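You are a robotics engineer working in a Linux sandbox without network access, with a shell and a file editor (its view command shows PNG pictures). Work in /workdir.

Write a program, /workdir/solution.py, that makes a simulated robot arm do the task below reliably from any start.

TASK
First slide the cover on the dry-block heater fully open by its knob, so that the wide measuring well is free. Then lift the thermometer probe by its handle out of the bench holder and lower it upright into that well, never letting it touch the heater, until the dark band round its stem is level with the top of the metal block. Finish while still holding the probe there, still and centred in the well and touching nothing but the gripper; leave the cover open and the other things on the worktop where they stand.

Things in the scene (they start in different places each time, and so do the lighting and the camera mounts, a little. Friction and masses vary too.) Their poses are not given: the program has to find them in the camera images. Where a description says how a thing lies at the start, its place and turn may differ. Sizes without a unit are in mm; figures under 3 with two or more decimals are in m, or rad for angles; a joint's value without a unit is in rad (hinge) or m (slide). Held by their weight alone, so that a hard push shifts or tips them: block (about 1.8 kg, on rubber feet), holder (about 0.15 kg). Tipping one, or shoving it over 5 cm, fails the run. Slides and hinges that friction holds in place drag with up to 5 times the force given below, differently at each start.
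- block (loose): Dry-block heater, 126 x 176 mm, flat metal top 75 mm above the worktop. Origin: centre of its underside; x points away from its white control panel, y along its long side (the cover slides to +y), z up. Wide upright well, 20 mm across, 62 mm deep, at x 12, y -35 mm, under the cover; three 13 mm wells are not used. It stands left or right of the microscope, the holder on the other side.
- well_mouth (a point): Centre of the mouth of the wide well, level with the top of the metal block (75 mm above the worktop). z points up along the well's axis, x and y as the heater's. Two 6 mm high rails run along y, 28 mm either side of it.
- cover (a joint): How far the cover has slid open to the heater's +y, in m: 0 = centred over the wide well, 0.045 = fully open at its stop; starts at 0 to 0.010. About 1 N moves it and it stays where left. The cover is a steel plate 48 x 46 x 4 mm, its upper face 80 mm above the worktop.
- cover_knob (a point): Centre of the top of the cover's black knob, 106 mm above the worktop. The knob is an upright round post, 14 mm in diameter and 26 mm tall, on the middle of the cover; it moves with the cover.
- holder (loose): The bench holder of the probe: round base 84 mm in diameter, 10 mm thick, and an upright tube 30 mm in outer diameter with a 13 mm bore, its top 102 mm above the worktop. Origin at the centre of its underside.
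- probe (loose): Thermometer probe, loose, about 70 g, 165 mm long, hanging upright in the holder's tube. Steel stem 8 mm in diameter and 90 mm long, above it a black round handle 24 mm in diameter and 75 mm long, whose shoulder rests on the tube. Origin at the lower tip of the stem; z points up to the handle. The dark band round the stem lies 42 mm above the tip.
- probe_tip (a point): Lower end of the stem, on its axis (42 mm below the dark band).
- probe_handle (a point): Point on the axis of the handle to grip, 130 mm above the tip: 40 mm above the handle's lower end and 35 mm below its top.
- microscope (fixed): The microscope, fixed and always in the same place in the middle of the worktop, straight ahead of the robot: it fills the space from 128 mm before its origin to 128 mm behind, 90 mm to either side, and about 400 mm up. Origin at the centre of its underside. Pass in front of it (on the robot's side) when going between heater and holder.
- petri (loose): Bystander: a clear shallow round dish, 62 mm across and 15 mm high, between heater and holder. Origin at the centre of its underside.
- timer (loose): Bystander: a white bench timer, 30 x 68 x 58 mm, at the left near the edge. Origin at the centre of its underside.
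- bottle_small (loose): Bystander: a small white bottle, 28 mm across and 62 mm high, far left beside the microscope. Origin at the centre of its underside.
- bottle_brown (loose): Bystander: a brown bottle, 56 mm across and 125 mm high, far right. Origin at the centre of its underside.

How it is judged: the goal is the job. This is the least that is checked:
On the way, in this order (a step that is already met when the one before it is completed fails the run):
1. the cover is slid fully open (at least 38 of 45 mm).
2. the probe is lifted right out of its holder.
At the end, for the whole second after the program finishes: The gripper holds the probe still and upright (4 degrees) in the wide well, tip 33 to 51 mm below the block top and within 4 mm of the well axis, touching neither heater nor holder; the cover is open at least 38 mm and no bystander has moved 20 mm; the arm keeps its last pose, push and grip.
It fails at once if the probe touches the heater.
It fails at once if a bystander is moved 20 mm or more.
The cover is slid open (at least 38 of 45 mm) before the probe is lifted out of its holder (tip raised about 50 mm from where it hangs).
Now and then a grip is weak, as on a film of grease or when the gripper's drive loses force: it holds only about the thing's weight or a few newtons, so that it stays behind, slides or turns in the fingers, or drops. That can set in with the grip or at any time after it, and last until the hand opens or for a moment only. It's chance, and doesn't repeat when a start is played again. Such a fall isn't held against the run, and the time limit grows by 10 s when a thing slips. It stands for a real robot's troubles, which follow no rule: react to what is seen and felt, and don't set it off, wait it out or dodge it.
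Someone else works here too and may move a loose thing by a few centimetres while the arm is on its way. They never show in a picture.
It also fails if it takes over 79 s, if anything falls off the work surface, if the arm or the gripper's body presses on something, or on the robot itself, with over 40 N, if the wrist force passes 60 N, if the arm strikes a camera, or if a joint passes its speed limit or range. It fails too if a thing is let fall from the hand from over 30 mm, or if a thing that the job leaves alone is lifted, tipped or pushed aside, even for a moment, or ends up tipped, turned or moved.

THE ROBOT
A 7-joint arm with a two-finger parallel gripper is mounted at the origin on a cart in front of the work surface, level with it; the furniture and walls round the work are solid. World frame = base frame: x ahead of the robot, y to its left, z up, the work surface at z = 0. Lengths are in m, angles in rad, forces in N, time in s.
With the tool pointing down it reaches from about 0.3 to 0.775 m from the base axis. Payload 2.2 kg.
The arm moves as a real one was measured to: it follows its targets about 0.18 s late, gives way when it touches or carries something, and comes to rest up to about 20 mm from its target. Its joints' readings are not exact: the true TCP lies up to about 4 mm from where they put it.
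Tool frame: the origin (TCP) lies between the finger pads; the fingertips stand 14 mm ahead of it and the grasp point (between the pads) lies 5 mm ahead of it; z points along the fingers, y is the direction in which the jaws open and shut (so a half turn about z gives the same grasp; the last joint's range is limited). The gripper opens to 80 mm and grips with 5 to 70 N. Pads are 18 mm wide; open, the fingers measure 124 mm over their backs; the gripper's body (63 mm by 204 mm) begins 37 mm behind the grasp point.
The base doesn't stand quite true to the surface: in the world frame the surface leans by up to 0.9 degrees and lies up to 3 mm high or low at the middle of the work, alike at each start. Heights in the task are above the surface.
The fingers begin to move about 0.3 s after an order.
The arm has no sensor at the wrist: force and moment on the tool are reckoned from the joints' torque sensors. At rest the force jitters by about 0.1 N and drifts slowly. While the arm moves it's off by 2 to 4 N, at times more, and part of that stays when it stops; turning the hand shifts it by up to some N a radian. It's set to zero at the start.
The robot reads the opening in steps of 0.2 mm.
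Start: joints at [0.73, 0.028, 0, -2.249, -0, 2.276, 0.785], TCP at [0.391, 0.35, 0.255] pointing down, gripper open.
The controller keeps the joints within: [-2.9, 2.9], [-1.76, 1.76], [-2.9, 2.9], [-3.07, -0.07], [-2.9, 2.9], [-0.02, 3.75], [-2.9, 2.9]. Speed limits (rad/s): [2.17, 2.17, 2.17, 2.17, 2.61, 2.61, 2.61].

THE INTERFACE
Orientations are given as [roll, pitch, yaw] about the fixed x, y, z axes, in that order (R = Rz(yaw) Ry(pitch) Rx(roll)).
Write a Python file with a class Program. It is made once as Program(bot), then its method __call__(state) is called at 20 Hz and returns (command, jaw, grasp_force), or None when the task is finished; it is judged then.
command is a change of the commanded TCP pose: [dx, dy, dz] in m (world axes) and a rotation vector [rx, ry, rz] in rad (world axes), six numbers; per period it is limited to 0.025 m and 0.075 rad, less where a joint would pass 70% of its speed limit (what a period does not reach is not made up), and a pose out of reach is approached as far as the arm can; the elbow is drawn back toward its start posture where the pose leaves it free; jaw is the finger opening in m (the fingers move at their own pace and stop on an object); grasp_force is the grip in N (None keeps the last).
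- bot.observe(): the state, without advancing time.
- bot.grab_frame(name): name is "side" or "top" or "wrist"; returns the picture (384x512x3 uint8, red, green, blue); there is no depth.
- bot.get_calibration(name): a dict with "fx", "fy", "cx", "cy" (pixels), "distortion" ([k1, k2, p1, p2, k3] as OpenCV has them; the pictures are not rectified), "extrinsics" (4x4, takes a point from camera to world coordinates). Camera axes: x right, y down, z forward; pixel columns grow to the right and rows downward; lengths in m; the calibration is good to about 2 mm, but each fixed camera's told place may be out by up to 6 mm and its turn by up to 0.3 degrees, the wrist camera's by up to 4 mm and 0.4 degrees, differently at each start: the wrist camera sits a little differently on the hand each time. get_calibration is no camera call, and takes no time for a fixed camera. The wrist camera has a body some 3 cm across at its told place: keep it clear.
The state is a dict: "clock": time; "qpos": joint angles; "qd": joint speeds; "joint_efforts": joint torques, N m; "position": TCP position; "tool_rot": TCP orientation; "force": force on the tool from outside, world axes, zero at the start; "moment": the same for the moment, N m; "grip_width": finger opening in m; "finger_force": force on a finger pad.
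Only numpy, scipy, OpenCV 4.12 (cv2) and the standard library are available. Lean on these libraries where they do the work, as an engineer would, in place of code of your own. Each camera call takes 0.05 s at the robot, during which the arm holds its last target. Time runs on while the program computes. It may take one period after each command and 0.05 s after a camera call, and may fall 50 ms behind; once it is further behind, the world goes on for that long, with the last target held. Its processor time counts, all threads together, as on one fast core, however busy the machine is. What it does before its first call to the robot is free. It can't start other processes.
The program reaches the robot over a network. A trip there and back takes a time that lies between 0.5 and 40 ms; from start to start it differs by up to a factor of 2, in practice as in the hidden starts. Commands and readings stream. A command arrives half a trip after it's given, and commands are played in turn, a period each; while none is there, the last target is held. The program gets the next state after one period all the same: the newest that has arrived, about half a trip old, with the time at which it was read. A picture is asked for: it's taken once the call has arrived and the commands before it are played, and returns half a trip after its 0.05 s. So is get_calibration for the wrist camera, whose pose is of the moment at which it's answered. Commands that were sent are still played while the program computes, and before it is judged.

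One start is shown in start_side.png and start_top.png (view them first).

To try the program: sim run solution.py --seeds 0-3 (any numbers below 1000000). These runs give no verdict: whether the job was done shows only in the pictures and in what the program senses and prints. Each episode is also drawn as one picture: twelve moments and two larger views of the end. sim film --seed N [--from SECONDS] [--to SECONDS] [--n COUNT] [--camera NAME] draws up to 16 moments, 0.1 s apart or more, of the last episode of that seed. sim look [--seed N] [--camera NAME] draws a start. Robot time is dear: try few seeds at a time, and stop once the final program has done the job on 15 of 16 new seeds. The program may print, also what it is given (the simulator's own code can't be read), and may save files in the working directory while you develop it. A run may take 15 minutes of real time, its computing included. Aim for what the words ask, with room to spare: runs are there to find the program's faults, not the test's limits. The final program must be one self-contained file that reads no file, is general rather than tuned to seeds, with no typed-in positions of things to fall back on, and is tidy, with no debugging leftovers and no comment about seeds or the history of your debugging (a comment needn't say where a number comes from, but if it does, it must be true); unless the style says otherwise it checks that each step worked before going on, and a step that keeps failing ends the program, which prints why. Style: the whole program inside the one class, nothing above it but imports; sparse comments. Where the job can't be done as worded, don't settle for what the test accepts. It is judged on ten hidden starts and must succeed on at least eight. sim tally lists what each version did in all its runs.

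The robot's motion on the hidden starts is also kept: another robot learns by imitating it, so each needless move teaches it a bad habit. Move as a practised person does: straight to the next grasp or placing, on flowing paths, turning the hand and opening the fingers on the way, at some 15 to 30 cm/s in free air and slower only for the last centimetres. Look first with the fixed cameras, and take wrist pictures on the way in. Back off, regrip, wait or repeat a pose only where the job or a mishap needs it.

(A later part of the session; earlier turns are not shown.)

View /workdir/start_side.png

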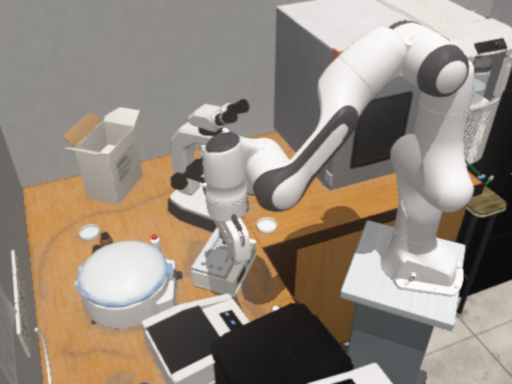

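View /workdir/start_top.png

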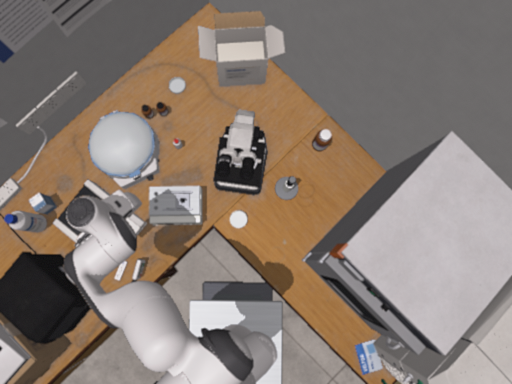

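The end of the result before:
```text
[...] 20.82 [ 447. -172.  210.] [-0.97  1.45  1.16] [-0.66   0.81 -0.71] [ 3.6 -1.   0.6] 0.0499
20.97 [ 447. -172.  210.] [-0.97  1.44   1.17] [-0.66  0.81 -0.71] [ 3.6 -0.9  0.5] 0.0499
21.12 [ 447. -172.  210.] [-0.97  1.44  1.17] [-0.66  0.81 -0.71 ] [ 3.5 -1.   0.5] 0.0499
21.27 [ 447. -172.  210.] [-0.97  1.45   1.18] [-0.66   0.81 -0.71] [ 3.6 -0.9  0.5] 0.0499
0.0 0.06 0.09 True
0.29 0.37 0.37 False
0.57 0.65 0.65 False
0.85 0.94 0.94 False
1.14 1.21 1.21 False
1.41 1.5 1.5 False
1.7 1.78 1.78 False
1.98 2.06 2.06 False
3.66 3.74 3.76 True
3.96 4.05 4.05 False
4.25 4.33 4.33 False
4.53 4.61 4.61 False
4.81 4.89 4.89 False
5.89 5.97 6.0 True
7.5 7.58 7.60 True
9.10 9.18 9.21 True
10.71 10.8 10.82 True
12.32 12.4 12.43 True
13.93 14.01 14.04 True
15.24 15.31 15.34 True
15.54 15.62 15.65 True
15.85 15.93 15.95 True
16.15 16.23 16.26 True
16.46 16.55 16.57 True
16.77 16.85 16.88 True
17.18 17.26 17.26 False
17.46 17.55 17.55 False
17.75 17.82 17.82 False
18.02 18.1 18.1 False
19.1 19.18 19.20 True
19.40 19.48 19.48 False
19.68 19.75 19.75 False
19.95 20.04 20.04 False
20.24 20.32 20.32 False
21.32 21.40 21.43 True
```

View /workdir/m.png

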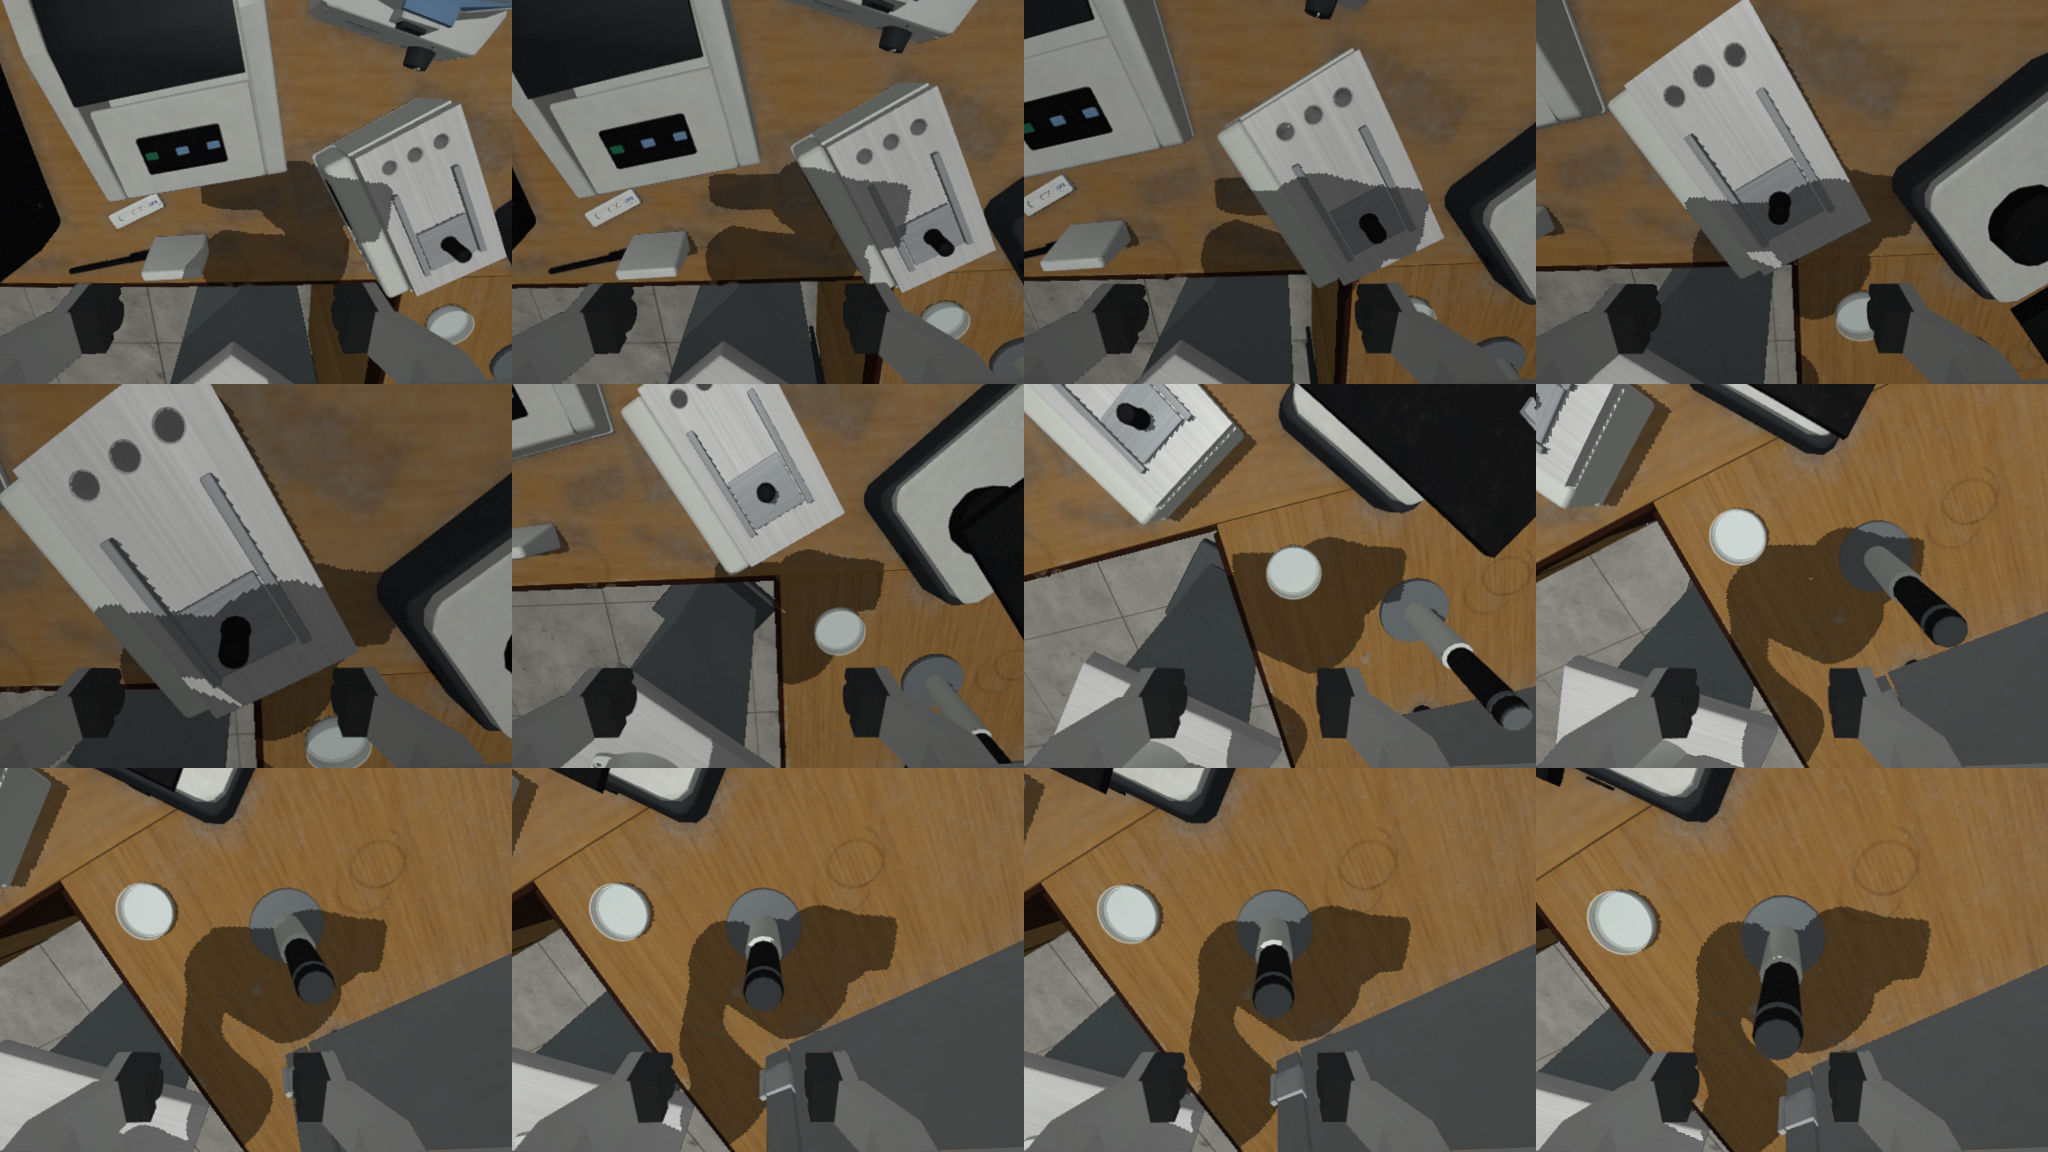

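```bash
cd /workdir; cat >> u.py <<'E'
DH=[(0,.333,0),(0,0,-1),(0,.316,1),(.0825,0,1),(-.0825,.384,-1),(0,0,1),(.088,0,1)]
def fk(q,L=.2104):
    T=np.eye(4);Z=[];O=[]
    for (a,d,al),t in zip(DH,q):
        ca,sa=(1,0) if al==0 else (0,al);c,s=np.cos(t),np.sin(t)
        T=T@np.array([[c,-s,0,a],[s*ca,c*ca,-sa,-d*sa],[s*sa,c*sa,ca,d*ca],[0,0,0,1]]);Z.append(T[:3,2]);O.append(T[:3,3])
    p=T[:3,3]+L*T[:3,2];h=.5**.5;R=T[:3,:3]@np.array([[h,h,0],[-h,h,0],[0,0,1]])
    Z=np.array(Z);return p,R,np.vstack([np.cross(Z,p-np.array(O)).T,Z.T])
def plot(series,fn,w=1800,h=200):
    out=[]
    for name,x,ys in series:
        im=np.full((h,w,3),255,'u1');ys=np.array(ys);lo,hi=ys.min(),ys.max()+1e-9;x=np.array(x)
        X=(x-x.min())/np.ptp(x)*(w-1);Y=lambda y:h-6-(y-lo)/(hi-lo)*(h-12)
        for t in range(int(x.min())+1,int(x.max())+1):
            u=int((t-x.min())/np.ptp(x)*(w-1));cv2.line(im,(u,0),(u,h),(225,)*3);cv2.putText(im,str(t),(u,h-3),0,.35,(0,0,0))
        cv2.line(im,(0,int(Y(0))),(w,int(Y(0))),(150,)*3)
        for y,c in zip(ys,[(0,0,255),(0,150,0),(255,0,0),(0,0,0)]):cv2.polylines(im,[np.c_[X,Y(y)].astype('i4')],False,c,1,16)
        cv2.putText(im,'%s [%.3g,%.3g]'%(name,lo,hi),(5,15),0,.5,(0,0,0));im[-1]=0;out.append(im)
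    cv2.imwrite(fn,np.vstack(out))
E
cat > id.py <<'E'
from u import *
log,pics=pickle.load(open('d/ex1.pkl','rb'))
for st,_,_ in log[::60]:
    p,R,J=fk(st['qpos']);print((p-st['position'])*1000,(Ro.from_matrix(R)*Ro.from_euler('xyz',st['tool_rot']).inv()).as_rotvec())
q0=log[0][0]['qpos'];q=q0.copy();p0,R0,_=fk(q0);QT=[]
for st,p,y in log:
    Rt=Ro.from_euler('z',y-.73).as_matrix()@R0
    for k in range(4):
        a,R,J=fk(q);Ji=np.linalg.pinv(J)
        q=q+Ji@np.r_[p-log[0][0]['position']+p0-a,Ro.from_matrix(Rt@R.T).as_rotvec()]+(np.eye(7)-Ji@J)@(q0-q)*.1
    QT.append(q)
QT=np.array([q0]+QT[:-1]);Q=np.array([l[0]['qpos'] for l in log]);V=np.array([l[0]['qd'] for l in log]);t=np.array([l[0]['clock'] for l in log])
E=QT-Q
plot([('j%d e(r) .18v(g) diff(b) mrad'%(j+1),t,np.clip([E[:,j]*1e3,V[:,j]*180,E[:,j]*1e3-V[:,j]*180],-40,40)) for j in range(7)],'m.png')
pickle.dump((t,Q,V,QT),open('d/id.pkl','wb'))
E
python3 id.py
```

View /workdir/m.png

```text
[-0.0172 -0.0154 -4.7999] [0. 0. 0.]
[-0.029  -0.0507 -4.7996] [0. 0. 0.]
[-0.0067 -0.0525 -4.7997] [0. 0. 0.]
[-0.0276 -0.028  -4.7998] [0. 0. 0.]
[ 0.0017 -0.0166 -4.8   ] [-0.  0.  0.]
[ 0.0318  0.0334 -4.7998] [-0. -0.  0.]
[-0.0683 -0.0553 -4.7992] [0. 0. 0.]
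```

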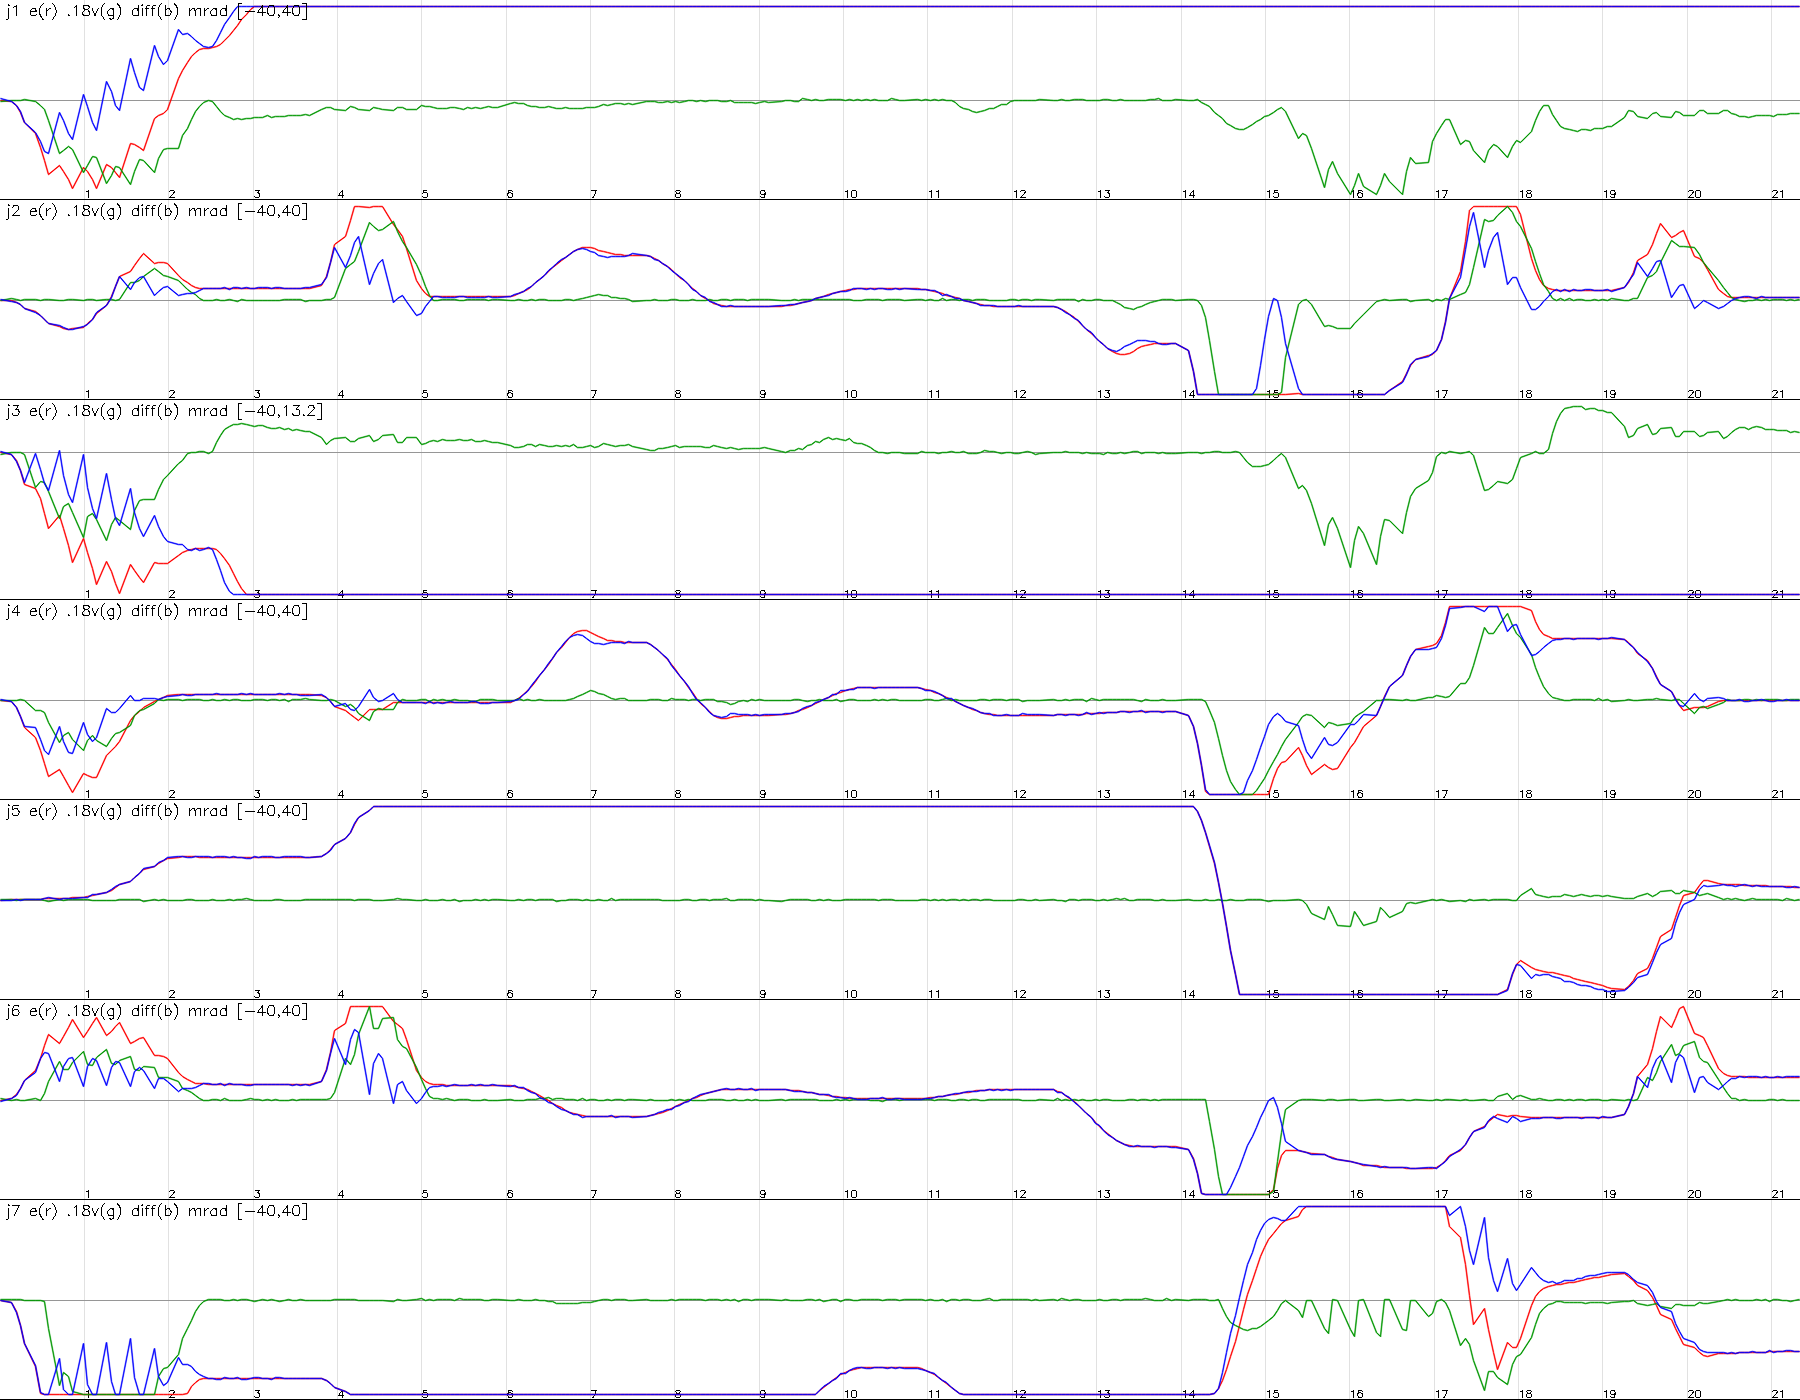

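```bash
cd /workdir; sed -i 's/L=.2104/L=.2056/' u.py; cat > id.py <<'E'
from u import *
log,pics=pickle.load(open('d/ex1.pkl','rb'))
q0=log[0][0]['qpos'];p0,R0,_=fk(q0)
print(fk([0.73, 0.028, 0, -2.249, -0, 2.276, 0.785])[:2])
Q=np.array([l[0]['qpos'] for l in log]);V=np.array([l[0]['qd'] for l in log]);t=np.array([l[0]['clock'] for l in log])
print(Q[::15])
Kq=np.array([40,30,50,25,35,25,10.]);Dq=np.array([4,6,5,5,3,2,1.]);Kx=np.array([750]*3+[15]*3);Dx=np.array([37]*3+[2]*3)
TA=[]
for i,(st,_,_) in enumerate(log):
    _,p,y=log[max(i-1,0)];_,p2,y2=log[max(i-2,0)];p=(p+p2)/2;y=(y+y2)/2
    a,R,J=fk(Q[i]);Rt=Ro.from_euler('z',y-.73).as_matrix()@R0
    e=np.r_[p-a,Ro.from_matrix(Rt@R.T).as_rotvec()]
    TA.append(J.T@(Kx*e-Dx*(J@V[i]))+Kq*(np.linalg.pinv(J)@e)-Dq*V[i])
TA=np.array(TA)
plot([('j%d tau(r) v*30(g)'%(j+1),t,np.clip([TA[:,j],np.clip(V[:,j]*30,-1,1)],-7,7)) for j in range(7)],'m.png')
E
python3 id.py
```

View /workdir/m.png

```text
(array([0.3911, 0.35  , 0.2545]), array([[ 0.7449,  0.6672, -0.0007],
       [ 0.6672, -0.7449, -0.0007],
       [-0.001 , -0.    , -1.    ]]))
[[ 0.7299  0.0319  0.0001 -2.2495  0.      2.2766  0.7854]
 [ 0.6635  0.0319 -0.0628 -2.3046  0.      2.3241  0.6748]
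 [ 0.5002  0.0688 -0.1528 -2.3524 -0.      2.4117  0.4174]
 [ 0.4755  0.0727 -0.1394 -2.3524 -0.      2.4152  0.4072]
 [ 0.4462  0.0727 -0.1102 -2.3524 -0.      2.4154  0.4072]
 [ 0.4209  0.1776 -0.0839 -2.3698  0.      2.5381  0.4065]
 [ 0.4049  0.2046 -0.0679 -2.3698 -0.      2.5639  0.4064]
 [ 0.392   0.2046 -0.0561 -2.3698  0.      2.5645  0.4064]
 [ 0.3785  0.2073 -0.0481 -2.3634 -0.      2.5657  0.4024]
 [ 0.3717  0.2085 -0.0405 -2.3625  0.      2.5657  0.4024]
 [ 0.3699  0.2085 -0.0339 -2.3644  0.      2.5657  0.4024]
 [ 0.3669  0.2085 -0.0287 -2.3646  0.      2.5657  0.4024]
 [ 0.3669  0.2085 -0.0169 -2.3646  0.      2.5657  0.4024]
 [ 0.3668  0.2085 -0.0169 -2.3646 -0.      2.5657  0.4024]
 [ 0.3544  0.2085 -0.0169 -2.3646  0.      2.5657  0.4024]
 [ 0.3544  0.2085 -0.0169 -2.3646 -0.      2.5657  0.4024]
 [ 0.3541  0.2019 -0.0169 -2.3646 -0.      2.5657  0.4024]
 [ 0.3482  0.1645 -0.0169 -2.3764 -0.      2.5421  0.402 ]
 [ 0.3124 -0.208  -0.0243 -2.513  -0.      2.3121  0.3648]
 [ 0.1036 -0.2549 -0.1624 -2.5655 -0.0476  2.3118  0.3366]
 [-0.0395 -0.2496 -0.2111 -2.5522 -0.0589  2.3118  0.2982]
 [-0.1292 -0.1132 -0.2318 -2.4316 -0.0527  2.3158  0.1746]
 [-0.1839 -0.1132 -0.177  -2.4315 -0.0452  2.3158  0.1691]
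 [-0.2222 -0.0263 -0.1394 -2.4401 -0.0288  2.4052  0.1576]
 [-0.2486 -0.0226 -0.1132 -2.4405 -0.0275  2.4086  0.1566]]
```

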